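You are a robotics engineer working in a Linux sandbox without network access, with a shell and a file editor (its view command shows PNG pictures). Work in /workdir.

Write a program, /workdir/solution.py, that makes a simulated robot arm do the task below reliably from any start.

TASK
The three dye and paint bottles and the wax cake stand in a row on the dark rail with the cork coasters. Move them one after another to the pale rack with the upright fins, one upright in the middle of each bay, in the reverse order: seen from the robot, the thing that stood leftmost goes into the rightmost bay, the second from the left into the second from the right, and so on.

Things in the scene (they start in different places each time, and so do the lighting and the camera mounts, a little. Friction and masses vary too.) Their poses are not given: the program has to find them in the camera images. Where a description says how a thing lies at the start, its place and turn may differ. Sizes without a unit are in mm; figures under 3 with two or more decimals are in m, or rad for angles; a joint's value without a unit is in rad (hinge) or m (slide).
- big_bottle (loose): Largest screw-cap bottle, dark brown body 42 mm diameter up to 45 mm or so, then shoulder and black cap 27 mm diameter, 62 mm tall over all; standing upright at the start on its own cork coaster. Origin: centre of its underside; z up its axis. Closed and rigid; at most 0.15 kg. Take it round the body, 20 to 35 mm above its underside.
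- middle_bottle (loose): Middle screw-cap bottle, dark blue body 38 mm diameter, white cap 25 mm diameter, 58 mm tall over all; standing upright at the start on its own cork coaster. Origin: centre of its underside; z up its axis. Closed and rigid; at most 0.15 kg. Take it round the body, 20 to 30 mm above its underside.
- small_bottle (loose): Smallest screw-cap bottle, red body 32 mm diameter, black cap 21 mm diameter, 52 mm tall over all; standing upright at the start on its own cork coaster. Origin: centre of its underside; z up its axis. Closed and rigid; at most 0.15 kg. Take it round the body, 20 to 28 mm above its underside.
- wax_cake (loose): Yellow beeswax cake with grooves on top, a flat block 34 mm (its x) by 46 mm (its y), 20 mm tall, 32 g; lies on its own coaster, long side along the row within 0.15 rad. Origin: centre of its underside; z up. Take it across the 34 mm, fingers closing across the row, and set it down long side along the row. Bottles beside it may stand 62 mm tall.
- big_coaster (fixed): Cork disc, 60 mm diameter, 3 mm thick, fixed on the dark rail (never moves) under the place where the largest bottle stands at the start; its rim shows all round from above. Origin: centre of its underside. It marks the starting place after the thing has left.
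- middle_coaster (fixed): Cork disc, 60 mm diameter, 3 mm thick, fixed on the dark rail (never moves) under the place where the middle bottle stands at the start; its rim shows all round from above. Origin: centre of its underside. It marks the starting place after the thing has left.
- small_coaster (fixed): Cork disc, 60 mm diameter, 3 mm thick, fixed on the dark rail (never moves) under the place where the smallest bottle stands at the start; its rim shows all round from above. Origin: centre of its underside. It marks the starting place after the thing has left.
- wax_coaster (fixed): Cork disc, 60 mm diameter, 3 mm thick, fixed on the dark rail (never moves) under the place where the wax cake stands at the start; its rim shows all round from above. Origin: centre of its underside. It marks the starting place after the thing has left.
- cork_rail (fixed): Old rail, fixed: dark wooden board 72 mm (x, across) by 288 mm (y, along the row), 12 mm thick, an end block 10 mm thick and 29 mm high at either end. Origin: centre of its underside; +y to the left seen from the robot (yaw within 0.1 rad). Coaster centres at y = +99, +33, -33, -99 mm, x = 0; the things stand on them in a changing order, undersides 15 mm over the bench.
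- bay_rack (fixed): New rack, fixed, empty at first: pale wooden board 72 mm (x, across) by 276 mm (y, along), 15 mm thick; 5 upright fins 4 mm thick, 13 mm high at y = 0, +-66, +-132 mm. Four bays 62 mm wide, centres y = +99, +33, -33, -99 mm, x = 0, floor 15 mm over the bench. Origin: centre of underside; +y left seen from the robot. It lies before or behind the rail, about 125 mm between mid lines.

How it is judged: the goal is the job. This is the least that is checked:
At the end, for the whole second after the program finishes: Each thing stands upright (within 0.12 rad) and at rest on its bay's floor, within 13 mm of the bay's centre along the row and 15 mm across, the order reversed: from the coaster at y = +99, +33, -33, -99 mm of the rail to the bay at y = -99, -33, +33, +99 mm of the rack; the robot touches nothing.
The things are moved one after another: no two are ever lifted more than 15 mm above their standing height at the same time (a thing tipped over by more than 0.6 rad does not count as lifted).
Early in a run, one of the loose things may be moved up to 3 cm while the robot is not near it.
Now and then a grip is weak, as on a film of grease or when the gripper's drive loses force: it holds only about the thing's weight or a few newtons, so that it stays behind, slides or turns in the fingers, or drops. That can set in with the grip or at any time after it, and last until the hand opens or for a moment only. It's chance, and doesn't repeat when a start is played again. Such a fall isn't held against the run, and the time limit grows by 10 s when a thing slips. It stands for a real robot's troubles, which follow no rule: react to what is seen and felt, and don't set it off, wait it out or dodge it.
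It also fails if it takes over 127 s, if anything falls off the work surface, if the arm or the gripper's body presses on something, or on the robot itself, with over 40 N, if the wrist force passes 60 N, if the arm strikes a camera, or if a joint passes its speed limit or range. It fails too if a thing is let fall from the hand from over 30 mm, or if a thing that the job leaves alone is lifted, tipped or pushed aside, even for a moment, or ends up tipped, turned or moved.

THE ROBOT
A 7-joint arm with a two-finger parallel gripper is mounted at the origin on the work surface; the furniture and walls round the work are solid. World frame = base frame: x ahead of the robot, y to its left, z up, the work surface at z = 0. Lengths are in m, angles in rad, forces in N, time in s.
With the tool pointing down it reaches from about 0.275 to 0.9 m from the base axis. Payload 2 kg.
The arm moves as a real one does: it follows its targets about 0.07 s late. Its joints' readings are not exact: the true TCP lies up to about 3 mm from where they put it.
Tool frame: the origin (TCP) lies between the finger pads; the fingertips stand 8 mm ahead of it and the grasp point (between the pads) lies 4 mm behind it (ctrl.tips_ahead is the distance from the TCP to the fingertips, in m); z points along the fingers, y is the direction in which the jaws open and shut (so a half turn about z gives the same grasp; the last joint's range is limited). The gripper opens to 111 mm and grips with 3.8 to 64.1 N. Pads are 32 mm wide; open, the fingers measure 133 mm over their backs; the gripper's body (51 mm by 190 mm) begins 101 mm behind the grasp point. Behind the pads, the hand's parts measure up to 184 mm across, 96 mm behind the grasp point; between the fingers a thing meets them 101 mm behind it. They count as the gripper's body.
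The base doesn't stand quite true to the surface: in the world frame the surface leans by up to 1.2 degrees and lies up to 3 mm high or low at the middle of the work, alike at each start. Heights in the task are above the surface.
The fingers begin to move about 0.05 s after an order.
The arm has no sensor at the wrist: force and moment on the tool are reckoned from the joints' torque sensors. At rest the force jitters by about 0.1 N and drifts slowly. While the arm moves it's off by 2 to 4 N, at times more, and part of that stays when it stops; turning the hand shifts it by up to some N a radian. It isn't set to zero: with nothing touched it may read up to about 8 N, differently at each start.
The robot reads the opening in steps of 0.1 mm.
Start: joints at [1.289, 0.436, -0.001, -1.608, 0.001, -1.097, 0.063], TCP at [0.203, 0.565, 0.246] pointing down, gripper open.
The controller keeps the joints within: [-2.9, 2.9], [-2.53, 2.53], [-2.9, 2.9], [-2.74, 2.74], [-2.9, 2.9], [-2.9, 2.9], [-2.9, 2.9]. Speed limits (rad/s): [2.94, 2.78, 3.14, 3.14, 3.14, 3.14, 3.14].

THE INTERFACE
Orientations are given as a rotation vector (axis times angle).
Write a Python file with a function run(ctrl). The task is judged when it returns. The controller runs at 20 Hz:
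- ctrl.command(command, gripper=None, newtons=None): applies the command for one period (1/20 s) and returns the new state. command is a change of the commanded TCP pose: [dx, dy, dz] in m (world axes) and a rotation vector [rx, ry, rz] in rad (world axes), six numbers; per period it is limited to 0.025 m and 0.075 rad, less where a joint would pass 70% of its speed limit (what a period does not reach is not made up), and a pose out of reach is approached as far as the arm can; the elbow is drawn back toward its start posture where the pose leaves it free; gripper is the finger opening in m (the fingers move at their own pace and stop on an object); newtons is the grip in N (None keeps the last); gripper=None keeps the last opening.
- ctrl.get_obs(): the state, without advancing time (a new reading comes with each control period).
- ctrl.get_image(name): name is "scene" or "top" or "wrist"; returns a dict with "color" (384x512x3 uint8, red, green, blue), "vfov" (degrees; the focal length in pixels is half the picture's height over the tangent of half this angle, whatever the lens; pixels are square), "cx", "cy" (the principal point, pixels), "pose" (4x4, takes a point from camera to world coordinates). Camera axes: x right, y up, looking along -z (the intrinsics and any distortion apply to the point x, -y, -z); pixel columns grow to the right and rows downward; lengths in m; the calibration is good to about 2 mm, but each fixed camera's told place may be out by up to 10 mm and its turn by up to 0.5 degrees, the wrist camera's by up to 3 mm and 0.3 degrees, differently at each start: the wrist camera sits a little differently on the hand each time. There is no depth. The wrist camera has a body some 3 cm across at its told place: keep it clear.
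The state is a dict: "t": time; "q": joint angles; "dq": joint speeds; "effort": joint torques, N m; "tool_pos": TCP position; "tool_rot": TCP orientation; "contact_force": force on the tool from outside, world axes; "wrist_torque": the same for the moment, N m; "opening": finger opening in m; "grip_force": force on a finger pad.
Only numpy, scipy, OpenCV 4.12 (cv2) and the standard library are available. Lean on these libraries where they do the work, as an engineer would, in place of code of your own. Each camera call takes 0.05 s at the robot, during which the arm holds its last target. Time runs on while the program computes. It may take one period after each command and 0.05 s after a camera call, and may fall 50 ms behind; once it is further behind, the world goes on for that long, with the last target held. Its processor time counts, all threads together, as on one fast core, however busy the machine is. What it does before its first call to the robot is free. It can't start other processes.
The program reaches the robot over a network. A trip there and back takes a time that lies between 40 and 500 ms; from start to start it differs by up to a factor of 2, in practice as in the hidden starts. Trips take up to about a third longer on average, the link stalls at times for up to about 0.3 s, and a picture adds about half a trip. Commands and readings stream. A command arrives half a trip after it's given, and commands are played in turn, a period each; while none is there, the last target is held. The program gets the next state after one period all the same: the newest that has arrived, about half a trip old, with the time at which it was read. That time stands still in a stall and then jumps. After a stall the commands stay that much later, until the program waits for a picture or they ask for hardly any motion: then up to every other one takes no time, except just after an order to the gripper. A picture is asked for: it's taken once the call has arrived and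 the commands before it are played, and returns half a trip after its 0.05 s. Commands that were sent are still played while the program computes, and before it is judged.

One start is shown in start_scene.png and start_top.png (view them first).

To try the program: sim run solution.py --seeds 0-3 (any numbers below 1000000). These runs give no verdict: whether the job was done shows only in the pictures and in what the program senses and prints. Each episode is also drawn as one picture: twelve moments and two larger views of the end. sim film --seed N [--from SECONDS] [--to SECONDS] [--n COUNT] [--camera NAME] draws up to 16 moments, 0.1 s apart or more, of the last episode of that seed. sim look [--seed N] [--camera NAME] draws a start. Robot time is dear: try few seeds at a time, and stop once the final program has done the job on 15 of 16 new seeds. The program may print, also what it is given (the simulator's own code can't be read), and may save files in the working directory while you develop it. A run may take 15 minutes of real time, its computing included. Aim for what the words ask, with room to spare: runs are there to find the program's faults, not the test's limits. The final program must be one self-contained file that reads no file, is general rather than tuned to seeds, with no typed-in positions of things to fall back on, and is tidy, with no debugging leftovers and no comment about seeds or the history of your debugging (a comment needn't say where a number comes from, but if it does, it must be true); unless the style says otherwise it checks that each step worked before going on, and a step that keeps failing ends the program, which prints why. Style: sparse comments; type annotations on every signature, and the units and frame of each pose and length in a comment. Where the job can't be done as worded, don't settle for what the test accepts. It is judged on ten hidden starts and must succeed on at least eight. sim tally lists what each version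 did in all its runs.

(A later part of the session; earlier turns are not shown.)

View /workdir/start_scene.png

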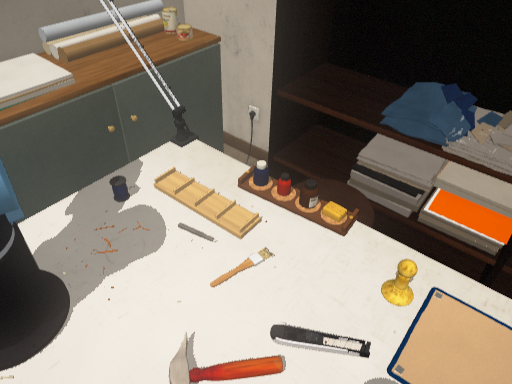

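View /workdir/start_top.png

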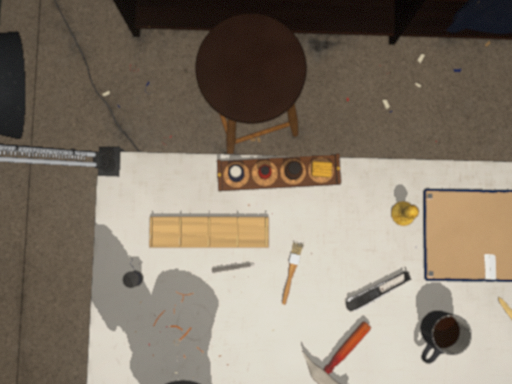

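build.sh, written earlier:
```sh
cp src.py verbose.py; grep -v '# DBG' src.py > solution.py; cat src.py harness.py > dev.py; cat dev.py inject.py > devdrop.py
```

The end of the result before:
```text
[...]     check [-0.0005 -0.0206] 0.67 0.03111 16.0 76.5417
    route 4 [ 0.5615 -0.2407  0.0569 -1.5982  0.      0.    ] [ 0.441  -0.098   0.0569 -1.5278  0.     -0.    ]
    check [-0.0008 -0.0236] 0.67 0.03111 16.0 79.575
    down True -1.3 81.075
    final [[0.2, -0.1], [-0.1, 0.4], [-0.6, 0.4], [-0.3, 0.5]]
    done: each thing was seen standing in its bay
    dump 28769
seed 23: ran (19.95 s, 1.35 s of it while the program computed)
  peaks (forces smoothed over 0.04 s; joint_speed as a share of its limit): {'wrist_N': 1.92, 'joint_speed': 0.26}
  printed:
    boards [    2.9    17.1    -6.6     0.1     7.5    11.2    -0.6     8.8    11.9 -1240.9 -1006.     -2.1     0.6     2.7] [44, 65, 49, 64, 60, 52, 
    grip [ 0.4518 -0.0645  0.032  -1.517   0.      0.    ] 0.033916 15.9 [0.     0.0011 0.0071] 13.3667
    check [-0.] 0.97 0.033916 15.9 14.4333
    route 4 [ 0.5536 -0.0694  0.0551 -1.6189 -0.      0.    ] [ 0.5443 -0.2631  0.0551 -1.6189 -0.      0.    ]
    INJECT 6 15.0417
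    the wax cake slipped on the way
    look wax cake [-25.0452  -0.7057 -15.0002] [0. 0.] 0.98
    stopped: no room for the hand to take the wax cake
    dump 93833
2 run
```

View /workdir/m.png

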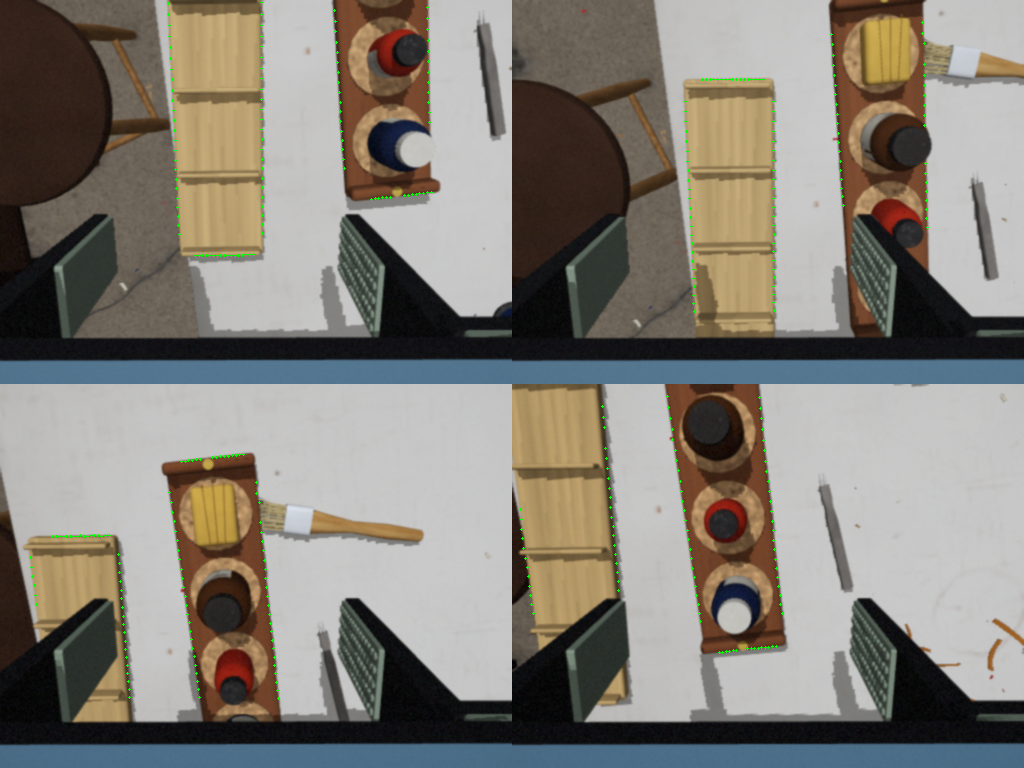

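```bash
cd /workdir && sh build.sh; wc -l solution.py; sed -n 1,520p solution.py
```

```bash
cd /workdir && sed -n 521,1100p solution.py
```

```text
1076 solution.py
"""Move three bottles and a wax cake from the cork rail to the bay rack, in reverse order.

Lengths are in m, angles in rad, forces in N and times in s. A pose is a 4x4 matrix. The bench frame
is the world frame leaned and shifted so that the work surface is z = 0.
"""
from __future__ import annotations

from dataclasses import dataclass
from functools import cached_property
from itertools import product
from typing import Any, Callable, Sequence

import cv2
import numpy as np
from scipy.ndimage import convolve1d
from scipy.optimize import least_squares, minimize
from scipy.spatial.transform import Rotation

Array = np.ndarray
Vector = Sequence[float] | Array

UP = np.array([0.0, 0.0, 1.0])
BENCH_LEAN = (0.017, -0.0065)  # about world x and y, rad; measured by touch, refined at each start
FLOOR = 0.015  # top of the coasters and floor of the bays, m over the bench
SLOTS = (0.099, 0.033, -0.033, -0.099)  # coasters and bays from left to right, m, board frame y
LAMP_CORNER = np.array([0.53, 0.16, 0.0])  # the hand keeps out of the space beyond it, m, bench frame

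PERIOD = 0.05  # s
FREE_SPEED, CARRY_SPEED, NEAR_SPEED, CREEP_SPEED = 0.35, 0.12, 0.09, 0.008  # m/s
TURN_SPEED = 1.0  # rad/s
CREEP_LEAD = 0.0012  # most by which the target runs ahead of the arm near a contact, m
SAFE_GAP = 0.006  # the hand feels its way where it passes closer than this to something, m
YAW_RANGE = (-2.7, 1.9)  # of the hand, rad, bench frame; keeps the last joint in range
MAX_LEAN = 1.02  # of the hand from the vertical, rad
SURVEY_HEIGHT, SEARCH_HEIGHT, HOVER_HEIGHT = 0.17, 0.145, 0.105  # of the TCP, m over the bench
CARRY_HEIGHT = 0.038  # of the load's underside, m over the bench
PAD_SETBACK = 0.004  # from the TCP back to the grasp point, m
FULL_OPENING, EMPTY = 0.11, 0.012  # finger openings, m
APPROACH_GAP, RELEASE_GAP = 0.03, 0.016  # opening beyond the thing's width, m
GRIP_FORCE, SETTING_FORCE, TOUCH_FORCE, BUMP_FORCE = 16.0, 7.0, 3.5, 14.0  # N
LIKELY = 0.2  # least mean evidence over a silhouette that counts as seeing the thing
UPRIGHT = 0.2  # a seen tilt under this is taken as standing, rad
ATTEMPTS = 6

# Mean and spread of (log red/green, log green/blue, log brightness), relative to the lit bench.
COLOURS = {
    "white": ((0.02, 0.03, -0.25), (0.05, 0.06, 0.30)),
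    "grey": ((0.02, 0.04, -0.80), (0.06, 0.07, 0.22)),
    "black": ((0.06, 0.04, -1.60), (0.09, 0.11, 0.38)),
    "beige": ((0.12, 0.14, -0.75), (0.04, 0.05, 0.30)),
    "umber": ((0.33, 0.19, -1.35), (0.07, 0.08, 0.30)),
    "pale": ((0.20, 0.35, -0.30), (0.07, 0.08, 0.35)),
    "wood": ((0.46, 0.44, -0.90), (0.08, 0.11, 0.30)),
    "brown": ((0.52, 0.47, -1.55), (0.13, 0.17, 0.30)),
    "yellow": ((0.21, 0.80, -0.25), (0.07, 0.11, 0.30)),
    "red": ((1.30, 0.35, -0.70), (0.25, 0.20, 0.35)),
    "blue": ((-0.28, -0.55, -1.50), (0.18, 0.22, 0.45)),
}

# A paint says how much each colour speaks for a surface; colours not named speak fully against it.
PAINTS = {
    "any": dict.fromkeys(COLOURS, 1),
    "bench": {"white": 1},
    "rack": {"pale": 1, "yellow": 1, "wood": 0.5, "beige": -0.3},
    "rail": {"wood": 1, "brown": 1, "umber": 1, "beige": -0.3, "pale": 0, "yellow": 0, "red": 0, "blue": 0, "black": 0},
    "brown": {"brown": 1, "wood": 0.4, "umber": 0.2, "black": 0},
    "blue": {"blue": 1, "black": 0.5, "umber": 0},
    "red": {"red": 1, "wood": -0.5, "brown": -0.5},
    "yellow": {"yellow": 1},
    "black": {"black": 1, "blue": 0.6, "umber": 0.4, "grey": 0.2, "beige": 0},
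    "white": {"white": 0.5, "grey": 0.4, "beige": 0.2},
}
PAINTS |= {f"labelled {glass}": PAINTS[glass] | {"white": 0, "grey": 0.05, "beige": -0.1} for glass in ("brown", "blue", "red")}


class Failure(Exception):
    """A step that cannot be completed."""


class Bump(Failure):
    """A motion that was blocked."""


# Geometry

def pose(position: Vector = (0, 0, 0), rotvec: Vector = (0, 0, 0)) -> Array:
    out = np.eye(4)
    out[:3, :3] = cv2.Rodrigues(np.asarray(rotvec, float))[0]
    out[:3, 3] = position
    return out


def apply(frame: Array, points: Vector) -> Array:
    return np.asarray(points) @ frame[:3, :3].T + frame[:3, 3]


def nudged(at: Array, shift: Vector, turn: Vector = (0, 0, 0)) -> Array:
    """The pose shifted, and turned about its own origin, in the axes of its parent frame."""
    out = pose(rotvec=turn) @ at
    out[:3, 3] = at[:3, 3] + shift
    return out


def offset(goal: Array, start: Array) -> Array:
    """Shift and rotation vector from one pose to another, in the axes of their parent frame."""
    return np.r_[goal[:3, 3] - start[:3, 3], Rotation.from_matrix(goal[:3, :3] @ start[:3, :3].T).as_rotvec()]


def tilt(at: Array) -> float:
    return float(np.arccos(np.clip(at[2, 2], -1, 1)))


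def heading(at: Array) -> float:
    return float(np.arctan2(at[1, 0], at[0, 0]))


def distance(first: Array, second: Array) -> float:
    """Between two poses, seen from above."""
    return float(np.linalg.norm(first[:2, 3] - second[:2, 3]))


def box(x: Vector, y: Vector, z: Vector) -> Array:
    return np.array(list(product(x, y, z)), float)


def chamfered_box(half_sizes: Vector, chamfer: float) -> Array:
    return np.vstack([box(*((-h, h) for h in half_sizes - chamfer * (1 - face))) for face in np.eye(3)])


def rings(*profile: tuple[float, float]) -> Array:
    """Points of a solid of revolution about z, from (radius, height) pairs."""
    angle = np.linspace(0, 2 * np.pi, 24, endpoint=False)
    return np.vstack([np.c_[r * np.cos(angle), r * np.sin(angle), np.full(24, h)] for r, h in profile])


def maximise(score: Callable[[Array], float], steps: Vector) -> Array:
    """The best offset from zero, searched with first steps of the given sizes and up to six times as far."""
    count = len(steps)
    simplex = np.vstack([np.zeros(count), np.eye(count)])
    options = {"initial_simplex": simplex, "xatol": 0.03, "fatol": np.inf, "maxfev": 60 * count}
    best = minimize(lambda x: -score(x * steps), simplex[0], method="Nelder-Mead", bounds=[(-6, 6)] * count, options=options)
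    return best.x * steps


# Models

@dataclass(frozen=True, eq=False)
class Thing:
    """Its frame lies at half its height, z up its axis."""
    name: str
    parts: tuple[tuple[str, Array], ...]  # paint and points (m, own frame) of convex parts, from the bottom up
    width: float  # between the fingers, m
    height: float  # m
    grasp_height: float  # grasp point over the underside, m
    is_bottle: bool

    @cached_property
    def points(self) -> Array:
        return np.vstack([points for _, points in self.parts])

    def underside(self, at: Array) -> float:
        return float(apply(at, self.points)[:, 2].min())

    def span(self, grip: Array) -> float:
        """Width between the fingers, from the thing's pose in the tool frame."""
        return float(np.ptp(apply(grip, self.points)[:, 1]))

    def squared(self, grip: Array) -> Array:
        """The thing's pose in the tool frame once the flat pads have centred and aligned it."""
        normal = grip[1, :3]
        flat = normal * (1, 1, 0) if self.is_bottle else np.sign(normal) * (abs(normal) == abs(normal).max())
        out = grip @ pose(rotvec=np.cross(flat / np.linalg.norm(flat), normal))
        out[1, 3] = 0
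        return out


def bottle(name: str, glass: str, cap: str, width: float, cap_width: float, height: float, grasp_height: float) -> Thing:
    radius, neck = width / 2, cap_width / 2
    base, label, shoulder, collar, top = (np.array([0, 0.52, 0.63, 0.85, 1]) - 0.5) * height
    parts = ((f"labelled {glass}", rings((radius, base), (radius, label))),
             (glass, rings((radius, label), (radius, shoulder), (neck, collar))),
             (cap, rings((neck, collar), (neck, top))))
    return Thing(name, parts, width, height, grasp_height, True)


THINGS = (
    bottle("big bottle", "brown", "black", 0.042, 0.027, 0.062, 0.025),
    bottle("middle bottle", "blue", "white", 0.038, 0.025, 0.058, 0.024),
    bottle("small bottle", "red", "black", 0.032, 0.021, 0.052, 0.023),
    Thing("wax cake", (("yellow", chamfered_box((0.017, 0.023, 0.01), 0.002)),), 0.034, 0.02, 0.021, False),
)


@dataclass(frozen=True)
class Board:
    """Sizes in m; its frame lies at the centre of its underside, y along the row."""
    paint: str
    half_length: float
    thickness: float
    wall_places: tuple[float, ...]  # y of the end blocks or fins
    wall_thickness: float
    wall_top: float
    half_width: float = 0.036

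    def rim(self) -> tuple[Array, Array]:
        """Round the board: stacks of three points of which one is on the outline, and outward directions."""
        wall_end = max(self.wall_places) + self.wall_thickness / 2
        stacks, outward = [], []
        for side in (1, -1):
            for y in np.linspace(-0.12, 0.12, 31):
                stacks.append([(side * self.half_width, y, z) for z in (0, self.thickness, self.thickness)])
                outward.append((side, 0, 0))
            for x in np.linspace(-0.024, 0.024, 17):
                end = side * self.half_length
                stacks.append([(x, end, 0), (x, end, self.thickness), (x, side * wall_end, self.wall_top)])
                outward.append((0, side, 0))
        return np.array(stacks), np.array(outward, float)


RAIL = Board("rail", 0.144, 0.012, (-0.139, 0.139), 0.010, 0.029)
RACK = Board("rack", 0.138, 0.015, (-0.132, -0.066, 0.0, 0.066, 0.132), 0.004, 0.028)


def hand_points(opening: float) -> Array:
    """Points on the fingers, the gripper's body, the wrist and its camera (m, tool frame)."""
    inner = opening / 2
    fingers = [box(np.linspace(-0.016, 0.016, 5), (inner, inner + thick, -inner, -inner - thick), (z,))
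               for z, thick in zip(np.linspace(0.008, -0.1, 8), np.linspace(0.011, 0.037, 8))]
    body = box((-0.026, 0.026), np.linspace(-0.095, 0.095, 9), (-0.105, -0.135))
    wrist = box((-0.06, 0, 0.06), (-0.06, 0, 0.06), (-0.2, -0.28, -0.36))
    camera = box((0.055, 0.095), (-0.01, 0.03), (-0.17, -0.21))
    return np.vstack([*fingers, body, wrist, camera])


# Seeing

class Lens:
    """A smudge on a lens mixes a blurred copy into every picture. Its share at any spot can be
    no larger than the darkest thing yet seen around that spot allows."""

    def __init__(self) -> None:
        self.share: Array | float = 0.5

    def learn(self, image: Array) -> None:
        small = cv2.resize(image, None, fx=0.25, fy=0.25, interpolation=cv2.INTER_AREA) - 0.035
        ratio = (small / np.maximum(cv2.GaussianBlur(small, (0, 0), 6), 0.02)).min(axis=2)
        around = cv2.getStructuringElement(cv2.MORPH_ELLIPSE, (17, 17))
        self.share = np.minimum(self.share, cv2.erode(np.maximum(ratio, 0), around))

    def clean(self, image: Array) -> Array:
        small = cv2.resize(image, None, fx=0.25, fy=0.25, interpolation=cv2.INTER_AREA)
        haze, share = (cv2.resize(cv2.GaussianBlur(layer, (0, 0), 6), image.shape[1::-1]) for layer in (small, self.share))
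        return (image - share[..., None] * haze) / (1 - share[..., None])


class View:
    """A picture, its camera's pose, and the evidence it holds for each paint."""

    def __init__(self, image: dict[str, Any], frame: Array, lens: Lens | None = None) -> None:
        """frame: world pose of the frame in which all the view's poses and points are given."""
        self.rgb = cv2.GaussianBlur(image["color"].astype(np.float32), (0, 0), 0.8)
        pixels = self.rgb[::4, ::4].reshape(-1, 3)
        darkest = pixels.min(axis=1)
        self.rgb /= np.median(pixels[darkest >= np.percentile(darkest, 88)], axis=0)  # the lit bench is white
        self.lens = lens
        if lens:
            lens.learn(self.rgb)
        self.focal = self.rgb.shape[0] / 2 / np.tan(np.radians(image["vfov"]) / 2)
        self.centre = np.array([image["cx"], image["cy"]])
        self.camera = np.linalg.inv(frame) @ image["pose"]
        self.visible = np.zeros(self.rgb.shape[:2], np.uint8)
        self.visible[1:-1, 1:-1] = 1
        self._evidence: dict[str, tuple[Array, Array]] = {}

    def project(self, points: Array) -> Array:
        local = (points - self.camera[:3, 3]) @ self.camera[:3, :3]
        return self.centre + self.focal * local[..., :2] * (1, -1) / -local[..., 2:]

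    def outline(self, points: Array) -> Array:
        return cv2.convexHull(self.project(points).astype(np.float32))

    def sample(self, layer: Array, points: Array) -> Array:
        """The layer's values at a grid of points."""
        return cv2.remap(layer, self.project(points).astype(np.float32), None, cv2.INTER_LINEAR)

    def hide_hand(self, tool: Array, opening: float) -> None:
        inner = opening / 2 - 0.002
        solids = [box((-0.06, 0.026), (-0.1, 0.1), (-0.105, -0.12))]  # m, tool frame
        for side in (1, -1):
            solids.append(np.vstack([box((-0.018, 0.018), (side * inner, side * (inner + 0.014)), (0.011,)),
                                     box((-0.02, 0.02), (side * inner, side * (inner + 0.04)), (-0.105,))]))
        for solid in solids:
            cv2.fillConvexPoly(self.visible, self.outline(apply(tool, solid)).round().astype(np.int32), 0)

    @cached_property
    def features(self) -> Array:
        """The three measures of COLOURS for each pixel."""
        image = self.lens.clean(self.rgb) if self.lens else self.rgb
        red, green, blue = np.log(np.maximum(image, 0) + 0.02).transpose(2, 0, 1)
        return np.stack([red - green, green - blue, np.maximum(red, np.maximum(green, blue))])

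    @cached_property
    def colours(self) -> Array:
        """For each colour, the probability that a pixel shows it."""
        layers = []
        for mean, spread in COLOURS.values():
            miss = sum(((layer - m) / s) ** 2 for layer, m, s in zip(self.features, mean, spread))
            layers.append((1 + miss / 12) ** -7.5 / float(np.prod(spread)))
        return np.array(layers) / sum(layers)

    def evidence(self, paint: str) -> tuple[Array, Array]:
        """The paint's evidence per pixel (-1 to 1), and its running integral along the rows."""
        if paint not in self._evidence:
            weights = np.array([PAINTS[paint].get(colour, -1) for colour in COLOURS], np.float32)
            layer = np.tensordot(weights, self.colours, 1) * self.visible
            self._evidence[paint] = layer, np.cumsum(layer, axis=1) - layer / 2
        return self._evidence[paint]

    def integrate(self, paint: str, outline: Array) -> float:
        """Evidence within a convex outline, to a fraction of a pixel (Green's theorem)."""
        corners = outline.reshape(-1, 2) @ (1, 1j)
        corners = np.append(corners, corners[0])
        along = np.append(0, np.cumsum(abs(np.diff(corners))))
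        path = np.interp(np.linspace(0, along[-1], 160), along, corners)
        middle = ((path[1:] + path[:-1]) / 2).astype(np.complex64).view(np.float32).reshape(1, -1, 2)
        values = cv2.remap(self.evidence(paint)[1], middle, None, cv2.INTER_LINEAR, borderMode=cv2.BORDER_REPLICATE)
        rise = np.diff(path.imag)
        return float(values[0] @ rise * np.sign(middle[0, :, 0] @ rise))

    def scores(self, thing: Thing, at: Array, paint: str | None = None) -> Array:
        """For each part of a thing at a pose, the evidence (pixels) for its own or the given paint."""
        paints = [paint or own for own, _ in thing.parts]
        outlines = [self.outline(apply(at, points)) for _, points in thing.parts]
        scores = np.array([self.integrate(*pair) for pair in zip(paints, outlines)])
        for i, (_, upper) in enumerate(thing.parts[1:]):
            area, overlap = cv2.intersectConvexConvex(outlines[i], outlines[i + 1])
            if area > 1:
                from_above = at[:3, 2] @ (self.camera[:3, 3] - at[:3, 3]) > upper[0, 2]
                hidden = i if from_above else i + 1
                scores[hidden] -= self.integrate(paints[hidden], overlap)
        return scores


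def total_score(thing: Thing, views: list[View], at: Array) -> float:
    return sum(view.scores(thing, at).sum() for view in views)


def likeness(thing: Thing, views: list[View], at: Array) -> float:
    """Mean evidence (-1 to 1) over a thing's silhouette; for a bottle, over its glass or its cap, whichever is less."""
    scores = sum(view.scores(thing, at) for view in views)
    areas = sum(view.scores(thing, at, "any") for view in views)
    body = scores[:2].sum() / max(areas[:2].sum(), 700)
    return float(min(body, (scores[2] + 30) / (areas[2] + 60)) if thing.is_bottle else body)


def fit_level(thing: Thing, views: list[View], guess: Array) -> Array:
    """Refine a pose by sliding and turning it at its height."""
    def moved(x: Array) -> Array:
        return nudged(guess, (x[0], x[1], 0), UP * x[2:].sum())

    steps = (0.004, 0.004) if thing.is_bottle and tilt(guess) < 0.01 else (0.004, 0.004, 0.15)
    return moved(maximise(lambda x: total_score(thing, views, moved(x)), steps))


def fit_free(thing: Thing, views: list[View], guess: Array) -> Array:
    """Refine a pose in every direction, which takes views from several places."""
    def moved(x: Array) -> Array:
        return nudged(guess, x[:3]) @ pose(rotvec=(x[3], x[4], x[5:].sum()))

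    steps = (0.004,) * 3 + ((0.2,) * 2 if thing.is_bottle else (0.1,) * 3)
    return moved(maximise(lambda x: total_score(thing, views, moved(x)), steps))


def spot_boards(top: View) -> tuple[Array, Array]:
    """Rough world poses of the rail and the rack, by template matching in the top picture."""
    step = 0.002  # m per template pixel
    x, y = np.meshgrid(np.arange(-120, 121) * step, np.arange(-190, 191) * step, indexing="ij")
    ground = np.stack([x, y, np.zeros_like(x)], axis=-1)
    origin, axis = top.camera[:3, 3], top.camera[:3, 2]
    middle = origin + axis * (FLOOR - origin[2]) / axis[2]
    x, y = np.meshgrid(np.arange(-24, 25) * step, np.arange(-80, 81) * step, indexing="ij")
    on_rail, on_rack = ((abs(x) < board.half_width) & (abs(y) < board.half_length) for board in (RAIL, RACK))
    to_coaster = np.min([np.hypot(x, y - slot) for slot in SLOTS], axis=0)
    cork, wood = (to_coaster > 0.022) & (to_coaster < 0.03), on_rail & (to_coaster > 0.032)

    def contrast(layer: Array, points: Array, high: Array, low: Array) -> Array:
        template = (high / high.sum() - low / low.sum()).astype(np.float32)
        return cv2.matchTemplate(top.sample(layer, points), template, cv2.TM_CCORR)

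    warmth = np.clip((top.features[0] + top.features[1]) / 0.55, 0, 1)
    yaws = np.linspace(-0.14, 0.14, 15)
    places, rail_scores, rack_scores = [], [], []
    for yaw in yaws:
        points = apply(pose(middle, UP * yaw), ground)
        places.append(points[24:-24, 80:-80] - UP * FLOOR)
        rail_scores.append(contrast(warmth, points, on_rail, ~on_rail) + contrast(top.features[2], points, cork, wood))
        rack_scores.append(contrast(warmth, points, on_rack, ~on_rack))
    places = np.array(places)
    rail = np.unravel_index(np.argmax(rail_scores), places.shape[:3])
    beside = abs(abs(places[..., 0] - places[rail][0]) - 0.125) < 0.045
    rack = np.unravel_index(np.argmax(np.where(beside, rack_scores, -1)), places.shape[:3])
    return pose(places[rail], UP * yaws[rail[0]]), pose(places[rack], UP * yaws[rack[0]])


def bare_places(top: View, around: Array) -> Array:
    """Points (x, y, world frame) near the given one and within easy reach, with 55 mm of bare bench all round."""
    step = 0.005  # m
    x, y = np.meshgrid(np.arange(-0.3, 0.3, step), np.arange(-0.35, 0.35, step), indexing="ij")
    grid = np.stack([x + around[0], y + around[1], np.zeros_like(x)], axis=-1)
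    lit_white = np.minimum(top.evidence("bench")[0], top.features[2] + 0.22)
    bare = np.pad(top.sample(lit_white, grid) > 0, 1).astype(np.uint8)
    room = cv2.distanceTransform(bare, cv2.DIST_L2, 5)[1:-1, 1:-1] * step
    good = (room > 0.055) & (np.linalg.norm(grid, axis=-1) > 0.38)
    return grid[::4, ::4][good[::4, ::4], :2]


def measure_rim(view: View, board: Board, at: Array, reach: int) -> tuple[Array, Array, Array]:
    """Find the board's outline within reach pixels of where it is expected.

    Returns rim points (m, board frame), their outward normals in the picture, and how far along
    these normals the outline was seen (pixels).
    """
    stacks, outward = board.rim()
    pixels = view.project(apply(at, stacks))
    tangent = view.project(apply(at, stacks[:, 0] + np.cross(UP, outward) * 0.001)) - pixels[:, 0]
    normals = np.c_[-tangent[:, 1], tangent[:, 0]] / np.linalg.norm(tangent, axis=1, keepdims=True)
    outermost = np.arange(len(stacks)), np.einsum("nkj,nj->nk", pixels, normals).argmax(axis=1)
    points, pixels = stacks[outermost], pixels[outermost]
    offsets = np.arange(-reach, reach + 0.1, 0.25)
    lines = (pixels[:, None] + normals[:, None] * offsets[:, None]).astype(np.float32)
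    inside = np.cumsum(cv2.remap(view.evidence(board.paint)[0], lines, None, cv2.INTER_LINEAR), axis=1)
    peak = inside.max(axis=1)
    found = cv2.remap(view.visible, lines, None, cv2.INTER_NEAREST).all(axis=1) & (peak > 4) & (peak - inside[:, -1] > 4)
    seen = np.sum(pixels * normals, axis=1) + offsets[inside.argmax(axis=1)]
    return points[found], normals[found], seen[found]


def fit_boards(views: list[View], rail: Array, rack: Array) -> tuple[Array, Array, Array]:
    """From rough world poses: the bench frame in the world, and the rail and the rack in the bench frame."""
    pivot = pose((rail[:3, 3] + rack[:3, 3]) / 2)
    # Unknowns: bench height and lean; x, y, yaw of each board; each outline's margin in pixels (the
    # edges are rounded); the camera's turn on the hand; each view's sideways error.
    leeway = np.r_[0.003, 0.001, 0.001, [0.02, 0.02, 0.03] * 2, 0.3, 0.3, [0.003] * 3, [0.0005] * 2 * len(views)]
    expected = np.zeros_like(leeway)
    expected[1:3], expected[9:11] = BENCH_LEAN, -1.2

    def unpack(x: Array) -> tuple[Array, Array, Array]:
        bench = pivot @ pose(UP * x[0], (x[1], x[2], 0)) @ np.linalg.inv(pivot)
        return bench, nudged(rail, (*x[3:5], 0), UP * x[5]), nudged(rack, (*x[6:8], 0), UP * x[8])

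    def as_seen(x: Array) -> list[list[Array]]:
        bench, *boards = unpack(x)
        return [[view.camera @ pose((*shift, 0), x[11:14]) @ np.linalg.inv(view.camera) @ bench @ at for at in boards]
                for view, shift in zip(views, x[14:].reshape(-1, 2))]

    def residuals(x: Array) -> Array:
        poses = as_seen(x)
        misses = [np.sum(views[k].project(apply(poses[k][i], points)) * normals, axis=1) - seen + x[9 + i]
                  for k, i, points, normals, seen in edges]
        return np.r_[np.concatenate(misses) / 2, (x - expected) / leeway]

    x = expected
    for reach in (30, 14, 7, 5):
        poses = as_seen(x)
        edges = [(k, i, *measure_rim(view, board, poses[k][i], reach))
                 for k, view in enumerate(views) for i, board in enumerate((RAIL, RACK))]
        x = least_squares(residuals, x, loss="soft_l1", f_scale=reach / 6, x_scale=leeway, max_nfev=10).x
    for i, board in enumerate((RAIL, RACK)):
        if sum(len(seen) for _, which, _, _, seen in edges if which == i) < 50:
            raise Failure(f"the wrist camera does not find the {board.paint}")
    return unpack(x)


class Scene:
    """What is known of the boards and the things. All poses and points are in the bench frame."""

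    def __init__(self, top: View) -> None:
        self.rail, self.rack = spot_boards(top)
        self.bare = bare_places(top, self.rail[:3, 3])
        self.where: dict[Thing, Array] = {}

    def ground_height(self, points: Array) -> Array:
        """Height of the flat surface under each point."""
        on_board = np.zeros(points.shape[:-1], bool)
        for board, at in ((RAIL, self.rail), (RACK, self.rack)):
            local = apply(np.linalg.inv(at), points)
            on_board |= (abs(local[..., 0]) < board.half_width) & (abs(local[..., 1]) < board.half_length)
        return on_board * FLOOR

    def hang(self, thing: Thing, at: Array) -> float:
        """Height of a thing over the flat surface under it."""
        return thing.underside(at) - float(self.ground_height(at[:3, 3]))

    def clearance(self, points: Array, moving: Thing) -> float:
        """Least distance from the points to the bench, the boards, the lamp and the other things."""
        def nearest(excess: Array) -> float:
            return float(np.min(np.linalg.norm(np.maximum(excess, 0), axis=1) + np.minimum(excess.max(axis=1), 0)))

        gaps = [points[:, 2].min(), nearest(LAMP_CORNER - points)]
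        for board, at in ((RAIL, self.rail), (RACK, self.rack)):
            x, y, z = apply(np.linalg.inv(at), points).T
            to_wall = abs(y[:, None] - board.wall_places).min(axis=1) - board.wall_thickness / 2
            gaps.append(nearest(np.c_[abs(x) - board.half_width, abs(y) - board.half_length, z - board.thickness]))
            gaps.append(nearest(np.c_[abs(x) - board.half_width, to_wall, z - board.wall_top]))
        for thing, at in self.where.items():
            if thing is not moving:
                local = abs(apply(np.linalg.inv(at), points))
                if thing.is_bottle:
                    gaps.append(nearest(np.c_[np.hypot(*local.T[:2]) - thing.width / 2, local[:, 2] - thing.height / 2]))
                else:
                    gaps.append(nearest(local - thing.points.max(axis=0)))
        return min(gaps)

    def free_seats(self, thing: Thing) -> list[Array]:
        """The thing's poses on the coasters and in the bays that no other thing is near."""
        seats = [board @ pose((0, slot, FLOOR + thing.height / 2)) for board in (self.rail, self.rack) for slot in SLOTS]
        others = [at for other, at in self.where.items() if other is not thing]
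        return [seat for seat in seats if all(distance(seat, at) > 0.055 for at in others)]

    def resting_places(self, thing: Thing) -> list[Array]:
```

```text
        """The thing's poses at the nearest few bare places on the bench."""
        places = [pose((x, y, thing.height / 2), UP * heading(self.rack)) for x, y in self.bare]
        return sorted(places, key=lambda place: distance(place, self.where[thing]))[:3]

    def scan(self, thing: Thing, views: list[View], area: Array, reach: Vector, turns: list[Array]) -> list[Array]:
        """For each orientation, the resting pose within reach (x, y) of the pose area that fits the colours best."""
        x, y = np.meshgrid(*(np.arange(-r, r, 0.003) for r in reach), indexing="ij")
        grid = apply(area, np.stack([x, y, np.zeros_like(x)], axis=-1))
        grid[..., 2] = self.ground_height(grid)
        off_bench = grid[..., 0] > max(self.rail[0, 3], self.rack[0, 3]) + 0.065
        at_lamp = np.all(grid[..., :2] > LAMP_CORNER[:2] - 0.02, axis=-1)
        layers = []
        for view, (paint, points) in product(views, thing.parts):
            size = round(1.6 * points[:, 0].max() * view.focal / (view.camera[2, 3] - 0.03)) | 1
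            layers.append((view, cv2.blur(view.evidence(paint)[0], (size, size)) * size**2, points.mean(axis=0)))
        found = []
        for turn in turns:
            centres = grid - UP * thing.underside(turn)
            scores = sum(view.sample(layer, centres + apply(turn, middle)) for view, layer, middle in layers)
            scores[off_bench | at_lamp] = -np.inf
            found.append(nudged(turn, centres[np.unravel_index(scores.argmax(), scores.shape)]))
        return found

    def find_standing(self, thing: Thing, views: list[View], area: Array, reach: Vector) -> Array:
        return fit_level(thing, views, self.scan(thing, views, area, reach, [pose(rotvec=UP * heading(area))])[0])

    def find_anyhow(self, thing: Thing, views: list[View], area: Array, reach: Vector) -> Array:
        """The pose of a thing that may stand, lean or lie."""
        yaws = [pose(rotvec=UP * (heading(self.rack) + yaw)) for yaw in np.arange(8) * np.pi / 4]
        turns = yaws[:4]
        if thing.is_bottle:
            turns = [np.eye(4)] + [yaw @ pose(rotvec=(0, lean, 0)) for lean in (0.6, np.pi / 2) for yaw in yaws]

        def score(at: Array) -> float:
            return total_score(thing, views, at)

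        guesses = sorted((fit_level(thing, views, guess) for guess in
                          sorted(self.scan(thing, views, area, reach, turns), key=score)[-6:]), key=score)
        best = fit_free(thing, views, max((fit_free(thing, views, guess) for guess in guesses[-3:]), key=score))
        if thing.is_bottle and tilt(best) > 1:
            flat = pose(best[:3, 3], UP * np.arctan2(best[1, 2], best[0, 2])) @ pose(rotvec=(0, np.pi / 2, 0))
        else:
            flat = pose(best[:3, 3], UP * heading(best))
        flat = fit_level(thing, views, nudged(flat, -UP * self.hang(thing, flat)))
        return flat if score(flat) > 0.96 * score(best) else best

    def see_standing(self, thing: Thing, views: list[View]) -> bool:
        """Update a thing's pose if it is seen standing near its last known place."""
        known = self.where[thing]
        seen = self.find_standing(thing, views, pose(known[:3, 3], UP * heading(known)), (0.04, 0.04))
        lean = np.zeros(2)
        if thing.is_bottle:
            steps = (0.003, 0.003, 0.15, 0.15)
            lean = maximise(lambda x: total_score(thing, views, nudged(seen, (*x[:2], 0), (*x[2:], 0))), steps)[2:]
        if likeness(thing, views, seen) < (LIKELY if thing.is_bottle else 3 * LIKELY) or np.linalg.norm(lean) > UPRIGHT:
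            return False
        self.where[thing] = seen
        return True


# Moving

def hand_pose(hand: Array) -> Array:
    """Pose from a hand vector: TCP position, then yaw, pitch and roll; with these zero the tool points down."""
    out = pose(hand[:3])
    out[:3, :3] = Rotation.from_euler("ZYX", hand[3:]).as_matrix() * (1, -1, -1)
    return out


def hand_vector(tool: Array) -> Array:
    return np.r_[tool[:3, 3], Rotation.from_matrix(tool[:3, :3] * (1, -1, -1)).as_euler("ZYX")]


def raised(hand: Array, by: float) -> Array:
    return hand + np.r_[0, 0, by, 0, 0, 0]


def at_height(hand: Array, height: float) -> Array:
    return raised(hand, height - hand[2])


class Arm:
    """Smooth, force-watched motion. Hand vectors, heights and views are in the bench frame."""

    def __init__(self, ctrl: Any) -> None:
        self.ctrl = ctrl
        self.state = ctrl.get_obs()
        self.lens = Lens()
        self.bench = np.eye(4)  # pose of the bench frame in the world
        self.target = self.measured()  # commanded TCP pose, world frame
        self.mount = np.linalg.inv(self.target) @ ctrl.get_image("wrist")["pose"]  # camera in the tool frame
        self.free_force = self.force  # the last reading with nothing touched

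    @property
    def hand(self) -> Array:
        return hand_vector(np.linalg.inv(self.bench) @ self.target)

    @property
    def force(self) -> Array:
        return np.array(self.state["contact_force"])

    def measured(self) -> Array:
        """TCP pose, world frame."""
        return pose(self.state["tool_pos"], self.state["tool_rot"])

    def step(self, hand: Array) -> None:
        goal = self.bench @ hand_pose(hand)
        self.state = self.ctrl.command(offset(goal, self.target))
        self.target = goal

    def hold(self, seconds: float) -> None:
        for _ in range(round(seconds / PERIOD)):
            self.state = self.ctrl.command(np.zeros(6))

    def order_fingers(self, opening: float, newtons: float | None = None) -> None:
        self.state = self.ctrl.command(np.zeros(6), gripper=opening, newtons=newtons)

    def wait_until(self, done: Callable[[], bool], seconds: float) -> bool:
        for _ in range(round(seconds / PERIOD)):
            if done():
                return True
            self.hold(PERIOD)
        return done()

    def move(self, *waypoints: Array, speed: float = FREE_SPEED, stop: Callable[[], bool] = lambda: False) -> bool:
        """Go through the waypoints with rounded corners. False if stop() cut the motion short."""
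        corners = np.array([self.hand, *waypoints])
        shifts, turns = np.linalg.norm(np.diff(corners, axis=0).reshape(-1, 2, 3), axis=2).T
        times = np.append(0, np.cumsum(np.maximum(shifts / speed, turns / TURN_SPEED) + 1e-6))
        ticks = np.arange(-3, np.ceil(times[-1] / PERIOD) + 5) * PERIOD
        path = np.column_stack([np.interp(ticks, times, column) for column in corners.T])
        path = convolve1d(path, np.hanning(11) / np.hanning(11).sum(), axis=0, mode="nearest")
        loads = []
        for i, hand in enumerate(path):
            self.step(hand)
            loads.append(np.linalg.norm(self.force - self.free_force))
            if loads[-1] - min(loads[-12:]) > BUMP_FORCE:
                for back in path[max(i - 10, 0):i][::-1]:
                    self.step(back)
                raise Bump("the hand ran into something")
            if stop():
                return False
        return True

    def settle(self) -> None:
        """Wait until the arm is at its target; make up for motion that the controller left out."""
        start = self.force

        def arrived() -> bool:
            miss = offset(self.target, self.measured())
            return bool(np.linalg.norm(miss[:3]) < 0.0015 and np.linalg.norm(miss[3:]) < 0.015)

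        def blocked() -> bool:
            return bool(np.linalg.norm(self.force - start) > BUMP_FORCE)

        for _ in range(3):
            if self.wait_until(lambda: arrived() or blocked(), 1.6) and not blocked():
                return
            goal = self.hand
            if blocked():
                self.step(raised(goal, 0.006))
                break
            self.target = self.measured()
            self.move(goal, speed=NEAR_SPEED)
        raise Bump("the arm does not reach its target")

    def look(self) -> tuple[View, Array]:
        """A wrist picture and the tool's pose when it was taken."""
        view = View(self.ctrl.get_image("wrist"), self.bench, self.lens)
        self.state = self.ctrl.get_obs()
        tool = view.camera @ np.linalg.inv(self.mount)
        view.hide_hand(tool, self.state["opening"])
        return view, tool

    def look_from(self, hand: Array) -> View:
        way_up = [at_height(self.hand, HOVER_HEIGHT + 0.01)] if self.hand[2] < HOVER_HEIGHT - 0.005 else []
        self.move(*way_up, hand)
        self.settle()
        view = self.look()[0]
        self.free_force = self.force
        return view

    def wait_for_fingers(self) -> None:
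        readings: list[tuple[float, float]] = []

        def stopped() -> bool:
            now, opening = self.state["t"], self.state["opening"]
            readings.append((now, opening))
            return any(now - then > 0.14 and abs(opening - earlier) < 0.0003 for then, earlier in readings)

        self.wait_until(stopped, 2.5)

    def close(self) -> None:
        start = self.state["opening"]
        self.order_fingers(0.0, GRIP_FORCE)
        self.wait_until(lambda: self.state["opening"] < start - 0.002, 1.5)
        self.wait_for_fingers()

    def feel_down(self, highest: float, lowest: float) -> bool:
        """Lower the TCP until a contact is felt, which is expected between the two heights; False if none is."""
        hand, speed = self.hand, 0.0
        forces = [min(self.force[2], self.free_force[2] + TOUCH_FORCE)] * 4

        def height() -> float:
            return (np.linalg.inv(self.bench) @ self.measured())[2, 3]

        def touching() -> bool:
            forces.append(self.force[2])
            return forces[-1] > min(np.median(forces[-16:]) + TOUCH_FORCE, forces[0] + 2 * TOUCH_FORCE)

        deadline = self.state["t"] + 12
        while hand[2] > lowest and not touching() and self.state["opening"] > EMPTY and self.state["t"] < deadline:
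            speed = min(speed + 0.012, np.clip((hand[2] - highest) * 5, CREEP_SPEED, 0.05))
            limit = min(min(height(), highest) - CREEP_LEAD, hand[2])
            hand = at_height(hand, max(hand[2] - speed * PERIOD, limit))
            self.step(hand)
        touched = self.wait_until(touching, 0.4)
        if touched:
            self.step(at_height(hand, min(height() + 0.0005, hand[2] + 0.006)))
        return touched

    def ease_grip(self) -> None:
        """A light grip lets the thing slide when it touches down."""
        for newtons in np.linspace(GRIP_FORCE, SETTING_FORCE, 5)[1:]:
            self.order_fingers(0.0, newtons)

    def let_go(self, opening: float) -> None:
        self.order_fingers(opening, GRIP_FORCE)
        self.wait_until(lambda: self.state["opening"] > opening - 0.004, 2.5)
        self.move(at_height(self.hand, max(HOVER_HEIGHT, self.hand[2])), speed=NEAR_SPEED)
        self.order_fingers(FULL_OPENING)


class Load:
    """A thing in the closed fingers, watched through their opening and force and by the wrist camera."""

    def __init__(self, arm: Arm, thing: Thing, at: Array) -> None:
        """at: the thing's pose in the bench frame before the fingers closed."""
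        self.arm, self.thing = arm, thing
        view, tool = arm.look()
        self.seen = np.linalg.inv(tool) @ fit_level(thing, [view], at)  # pose in the tool frame, as the camera has it
        self.width, self.force = arm.state["opening"], arm.state["grip_force"]
        self.tracked = True  # whether it is still known how the thing sits in the fingers

    @property
    def grip(self) -> Array:
        """The thing's pose in the tool frame."""
        return self.thing.squared(self.seen)

    def pose(self) -> Array:
        """The thing's pose in the bench frame."""
        return hand_pose(self.arm.hand) @ self.grip

    def weak(self) -> bool:
        return self.arm.state["grip_force"] < 0.7 * GRIP_FORCE

    def width_changed(self) -> bool:
        return abs(self.arm.state["opening"] - self.width) > 0.003

    def follow_slip(self) -> float:
        """Look how far the thing has slid down and turned in the fingers; returns the slide."""
        view, tool = self.arm.look()
        if self.width_changed():
            self.tracked = False
            return 0.0

        def slipped(x: Array) -> Array:
            return pose(tool[2, :3] * -x[0], (0, x[1:].sum(), 0)) @ self.seen

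        def score(x: Array) -> float:
            return total_score(self.thing, [view], tool @ slipped(x))

        slides = np.arange(0, 0.035, 0.005)
        # A block's outline says too little about its turn.
        starts = product(slides, (0, -0.3, 0.3, -0.6, 0.6)) if self.thing.is_bottle else product(slides)
        start = max(map(np.array, starts), key=score)
        slip = start + maximise(lambda x: score(start + x), (0.003, 0.1)[:len(start)])
        if slip[0] < 0.005 and abs(slip[1:].sum()) < 0.15:
            return 0.0
        self.seen = slipped(slip)
        self.tracked = likeness(self.thing, [view], tool @ self.seen) > LIKELY
        return float(slip[0])

    def move(self, route: list[Array], speed: float) -> tuple[bool, float]:
        """Whether the hand got to the end of the route, and how far the thing slid in it."""
        def loosened() -> bool:
            return self.width_changed() or self.arm.state["grip_force"] < 0.7 * self.force

        try:
            arrived = self.arm.move(*route, speed=speed, stop=loosened)
        except Bump as reason:
            print(f"{reason} with the {self.thing.name}")
            arrived = False
        self.arm.hold(0.1)
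        slide = self.follow_slip()
        self.force = min(self.arm.state["grip_force"], GRIP_FORCE)
        if arrived and self.tracked and slide == 0:
            self.arm.free_force = self.arm.force
        return arrived, slide


# Planning

def reach_cost(scene: Scene, thing: Thing, tool: Array, opening: float) -> float:
    """How awkward it is to bring the open hand down to a pose (bench frame); infinite if it cannot be done."""
    if tool[2, 2] > -np.cos(MAX_LEAN) or not YAW_RANGE[0] < heading(tool) < YAW_RANGE[1]:
        return np.inf
    points = apply(tool, hand_points(opening))
    gap = scene.clearance(np.vstack([points + UP * rise for rise in (0, 0.015, 0.03, 0.05)]), thing)
    if gap < 0.001:
        return np.inf
    outward = max(tool[:2, 2] @ tool[:2, 3] / np.linalg.norm(tool[:2, 3]), 0)  # straightens the wrist
    askew = abs(heading(tool) - heading(scene.rack) + np.pi / 2)
    return max(SAFE_GAP - gap, 0) * 400 + 0.4 * askew + 2 * (1 + tool[2, 2]) + 3 * outward**2


def grasps(scene: Scene, thing: Thing) -> list[tuple[Array, float]]:
    """Tool poses (bench frame) that would grasp the thing, each with a cost for how unusual it is."""
    at = scene.where[thing]
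    # In the thing's frame: turns about its axis and about the closing direction (rad), shifts along
    # the pads and back along the fingers (m).
    pitches, shifts, backs = (0,), (0,), (0, 0.004, 0.008)
    if not thing.is_bottle:
        yaws = np.add.outer(np.arange(4) * np.pi / 2, (0, -0.15, 0.15, -0.3, 0.3)).ravel()
        shifts, backs = (0, -0.005, 0.005), (-0.003, 0, 0.003)
    elif tilt(at) < UPRIGHT:
        yaws = heading(scene.rail) - heading(at) + np.arange(16) * np.pi / 8
    else:
        yaws = np.arctan2(at[2, 1], at[2, 0]) + np.array([0, np.pi])
        pitches, backs = np.linspace(-1, 1, 11), (0, 0.004, 0.008, 0.012, 0.016)
    options = []
    for yaw, pitch, shift, back in product(yaws, pitches, shifts, backs):
        tool = at @ pose(UP * (thing.grasp_height - thing.height / 2), UP * yaw) @ pose(rotvec=(0, pitch, 0))
        skew = 0 if thing.is_bottle else 2 * abs(np.cos(yaw)) + 2 * abs(np.sin(2 * yaw))
        options.append((tool @ pose((shift, 0, back - PAD_SETBACK), (np.pi, 0, 0)), 200 * (abs(back) + abs(shift)) + skew))
    return options


def best_release(scene: Scene, thing: Thing, grip: Array, goal: Array) -> tuple[float, Array]:
    """Cost and tool pose for standing a thing at the goal (both bench frame), from its pose in the tool frame."""
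    yaws = np.arange(8) * np.pi / 4 - np.arctan2(-grip[1, 0], grip[1, 1]) if thing.is_bottle else (0, np.pi)
    tools = [goal @ pose(rotvec=UP * yaw) @ np.linalg.inv(grip) for yaw in yaws]
    opening = thing.span(grip) + RELEASE_GAP
    return min(((reach_cost(scene, thing, tool, opening), tool) for tool in tools), key=lambda option: option[0])


def plan_transfer(scene: Scene, thing: Thing, bay: Array) -> tuple[Array, float, Array]:
    """The tool pose and opening with which to take the thing, and the pose at which to leave it: its bay
    or, if no grasp fits between the fins, a bare place from which to take it afresh (bench frame)."""
    at = scene.where[thing]
    options = []
    for (tool, cost), gap in product(grasps(scene, thing), (APPROACH_GAP, RELEASE_GAP)):
        opening = thing.span(np.linalg.inv(tool) @ at) + gap
        options.append((cost + (APPROACH_GAP - gap) * 60 + reach_cost(scene, thing, tool, opening), tool, opening))
    options.sort(key=lambda option: option[0])
    for goal in [bay, *scene.resting_places(thing)]:
        best_cost, best = np.inf, None
        for cost, tool, opening in options:
            if cost < best_cost:
                cost += best_release(scene, thing, thing.squared(np.linalg.inv(tool) @ at), goal)[0]
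                if cost < best_cost:
                    best_cost, best = cost, (tool, opening, goal)
        if best:
            return best
    raise Failure(f"no room for the hand to take the {thing.name}")


def plan_carry(scene: Scene, thing: Thing, grip: Array, start: Array, goal: Array) -> list[Array]:
    """Hand vectors from start to just over the goal: low, where a slip does least harm, if there is a free lane."""
    cost, release = best_release(scene, thing, grip, goal)
    if cost == np.inf:
        return []
    end = raised(hand_vector(release), CARRY_HEIGHT - FLOOR)
    load = np.vstack([hand_points(thing.span(grip)), apply(grip, thing.points)])
    if np.abs(end - start)[3:].max() < 0.5:
        along = np.r_[scene.rack[:3, 1], 0, 0, 0]
        across = end - start - along * (along @ (end - start))
        for first, last in ((0, 1), (1, 0), (0.3, 0.7), (0.7, 0.3)):
            route = [start, start + across * first, end - across * last, end]
            path = np.vstack([np.linspace(a, b, 12) for a, b in zip(route, route[1:])])
            if scene.clearance(np.vstack([apply(hand_pose(hand), load) for hand in path]), thing) > 0.003:
                return route
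    high = max(start[2], end[2]) + 0.06
    return [at_height(start, high), at_height(end, high), end]


class Job:
    """The task. All poses, points and hand vectors are in the bench frame."""

    def __init__(self, ctrl: Any) -> None:
        self.scene = Scene(View(ctrl.get_image("top"), np.eye(4)))
        self.arm = Arm(ctrl)
        self.bays: dict[Thing, Array] = {}  # the pose in which each thing is to end

    def view(self, point: Array, height: float) -> View:
        """A picture that shows the point clear of the fingers, which are set across the row."""
        y = min(point[1] + 0.03, LAMP_CORNER[1] - 0.04)
        return self.arm.look_from(np.r_[point[0], y, height, heading(self.scene.rack) - np.pi / 2, 0, 0])

    def survey(self) -> None:
        scene = self.scene
        views = [self.view(apply(board, (0, y, 0)), SURVEY_HEIGHT)
                 for board, y in ((scene.rack, 0.05), (scene.rack, -0.08), (scene.rail, -0.08), (scene.rail, 0.05))]
        self.arm.bench, rail, rack = fit_boards(views, scene.rail, scene.rack)
        scene.rail, scene.rack = rail, rack
        for view in views:
            view.camera = np.linalg.inv(self.arm.bench) @ view.camera
        for thing in THINGS:
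            scene.where[thing] = scene.find_standing(thing, views, rail, (0.04, 0.135))
        for thing in THINGS:
            if likeness(thing, views, scene.where[thing]) < LIKELY:
                self.search(thing)
        row = sorted(THINGS, key=lambda thing: -apply(np.linalg.inv(rail), scene.where[thing][:3, 3])[1])
        self.bays = {thing: rack @ pose((0, -slot, FLOOR + thing.height / 2)) for thing, slot in zip(row, SLOTS)}

    def search(self, thing: Thing) -> None:
        """Find a thing that is not standing as expected: first near its last known place, then all over."""
        scene = self.scene
        middle = nudged(scene.rack, (scene.rail[:3, 3] - scene.rack[:3, 3]) / 2)
        centre = scene.where[thing][:3, 3]
        for wide in (False, True):
            if wide:
                views = [self.view(apply(middle, (0, y, 0)), SURVEY_HEIGHT + 0.08) for y in (-0.15, 0.1)]
                centre = scene.find_anyhow(thing, views, middle, (0.22, 0.3))[:3, 3]
            views = [self.view(centre + shift, SEARCH_HEIGHT) for shift in ((0.04, 0.02, 0), (-0.04, 0.02, 0), (0, -0.06, 0))]
            seen = scene.find_anyhow(thing, views, pose(centre), (0.09, 0.11))
            if likeness(thing, views, seen) > LIKELY:
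                scene.where[thing] = seen
                return
        raise Failure(f"the {thing.name} is lost from view")

    def in_bay(self, thing: Thing) -> bool:
        miss = np.linalg.inv(self.bays[thing]) @ self.scene.where[thing]
        askew = 0 if thing.is_bottle else abs(miss[1, 0])
        return bool(abs(miss[0, 3]) < 0.008 and abs(miss[1, 3]) < 0.006 and tilt(miss) < 0.01 and askew < 0.15)

    def carry(self, load: Load, goal: Array) -> None:
        """Bring the load over the goal or, if the grip fails, as near to a safe place as it allows."""
        scene, thing = self.scene, load.thing
        for _ in range(4):
            rise = CARRY_HEIGHT - thing.underside(load.pose())
            if rise > 0.003:
                arrived, slide = load.move([raised(self.arm.hand, rise)], NEAR_SPEED)
                if not arrived or slide > 0.005 or not load.tracked:
                    print(f"the {thing.name} did not come up with the hand")
                    return
            route = plan_carry(scene, thing, load.grip, self.arm.hand, goal)
            if not route:
                print(f"no room to set the {thing.name} down as it is held")
                return
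            arrived, slide = load.move(route, CARRY_SPEED)
            if not arrived or slide > 0.005 or not load.tracked:
                print(f"the {thing.name} slipped on the way")
            standing = tilt(load.pose()) < 0.12
            if not load.tracked or (standing and arrived) or (load.weak() and scene.hang(thing, load.pose()) < 0.006):
                return
            if load.weak():
                seats = scene.free_seats(thing)
                goal = min(seats, key=lambda seat: distance(seat, load.pose()), default=goal)

    def put_down(self, load: Load) -> None:
        """Lower the thing, if it is still in the fingers, on to what is under it, and let go."""
        arm = self.arm
        hang = self.scene.hang(load.thing, load.pose())
        self.scene.where[load.thing] = nudged(load.pose(), -UP * hang)
        if not load.tracked:
            arm.wait_for_fingers()
        if arm.state["opening"] > EMPTY:
            rest = arm.hand[2] - max(hang, 0)
            arm.ease_grip()
            if load.tracked:
                arm.feel_down(max(rest + 0.001, self.safe_height(load.thing, at_height(arm.hand, rest), load.width)), rest - 0.007)
            else:
                arm.feel_down(rest + 0.04, rest + 0.01)  # it hangs lower than it did
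        arm.let_go(max(load.width, arm.state["opening"]) + RELEASE_GAP)

    def safe_height(self, thing: Thing, hand: Array, opening: float) -> float:
        """The lowest height over the given pose at which the hand is well clear of everything else."""
        points = apply(hand_pose(hand), hand_points(opening))
        rises = np.arange(0, 0.03, 0.002)
        return hand[2] + next((r for r in rises if self.scene.clearance(points + UP * r, thing) > SAFE_GAP), rises[-1])

    def approach(self, thing: Thing, grasp: Array, opening: float) -> None:
        arm = self.arm
        safe = self.safe_height(thing, grasp, opening)
        arm.order_fingers(opening)
        arm.move(at_height(grasp, HOVER_HEIGHT), speed=2 * NEAR_SPEED)
        arm.move(at_height(grasp, safe), speed=NEAR_SPEED)
        arm.settle()
        arm.free_force = arm.force
        if safe > grasp[2] and arm.feel_down(safe, grasp[2]):
            if arm.hand[2] > grasp[2] + 0.008:
                raise Bump("the fingers landed on something")
            arm.move(raised(arm.hand, 0.001))

    def transfer(self, thing: Thing) -> None:
        """One try at taking a thing to its bay. Leaves the hand empty and the scene at the best guess."""
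        tool, opening, goal = plan_transfer(self.scene, thing, self.bays[thing])
        try:
            self.approach(thing, hand_vector(tool), opening)
        except Bump as reason:
            print(f"{reason} on the way to the {thing.name}")
            self.arm.let_go(opening)
            return
        self.arm.close()
        load = Load(self.arm, thing, self.scene.where[thing])
        if load.weak() or abs(load.width - thing.span(load.grip)) > 0.005:
            print(f"no firm grip on the {thing.name}")
            self.arm.let_go(opening)
        else:
            self.carry(load, goal)
            self.put_down(load)

    def locate(self, thing: Thing) -> None:
        """Measure a thing afresh from above, and its neighbours with it."""
        where = self.scene.where
        views = [self.view(where[thing][:3, 3], HOVER_HEIGHT)]
        for other in THINGS:
            if other is not thing and distance(where[other], where[thing]) < 0.09:
                self.scene.see_standing(other, views)
        if not self.scene.see_standing(thing, views):
            self.search(thing)

    def deliver(self, thing: Thing) -> None:
        for attempt in range(ATTEMPTS + 1):
            self.locate(thing)
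            if self.in_bay(thing):
                return
            if attempt < ATTEMPTS:
                self.transfer(thing)
        raise Failure(f"the {thing.name} is not in its bay after {ATTEMPTS} tries")

    def misplaced(self) -> list[Thing]:
        views = [self.view(apply(self.scene.rack, (0, y, 0)), SEARCH_HEIGHT) for y in (0.05, -0.07)]
        wrong = [thing for thing in self.bays if not (self.scene.see_standing(thing, views) and self.in_bay(thing))]
        return wrong

    def do(self) -> None:
        self.survey()
        waiting = list(self.bays)
        for _ in range(3):
            for thing in waiting:
                self.deliver(thing)
            waiting = self.misplaced()
            if not waiting:
                return
        raise Failure("not seen standing in its bay: " + ", ".join(thing.name for thing in waiting))


def run(ctrl: Any) -> None:
    try:
        Job(ctrl).do()
    except Failure as reason:
        print(f"stopped: {reason}")
    else:
        print("done: each thing was seen standing in its bay")
```

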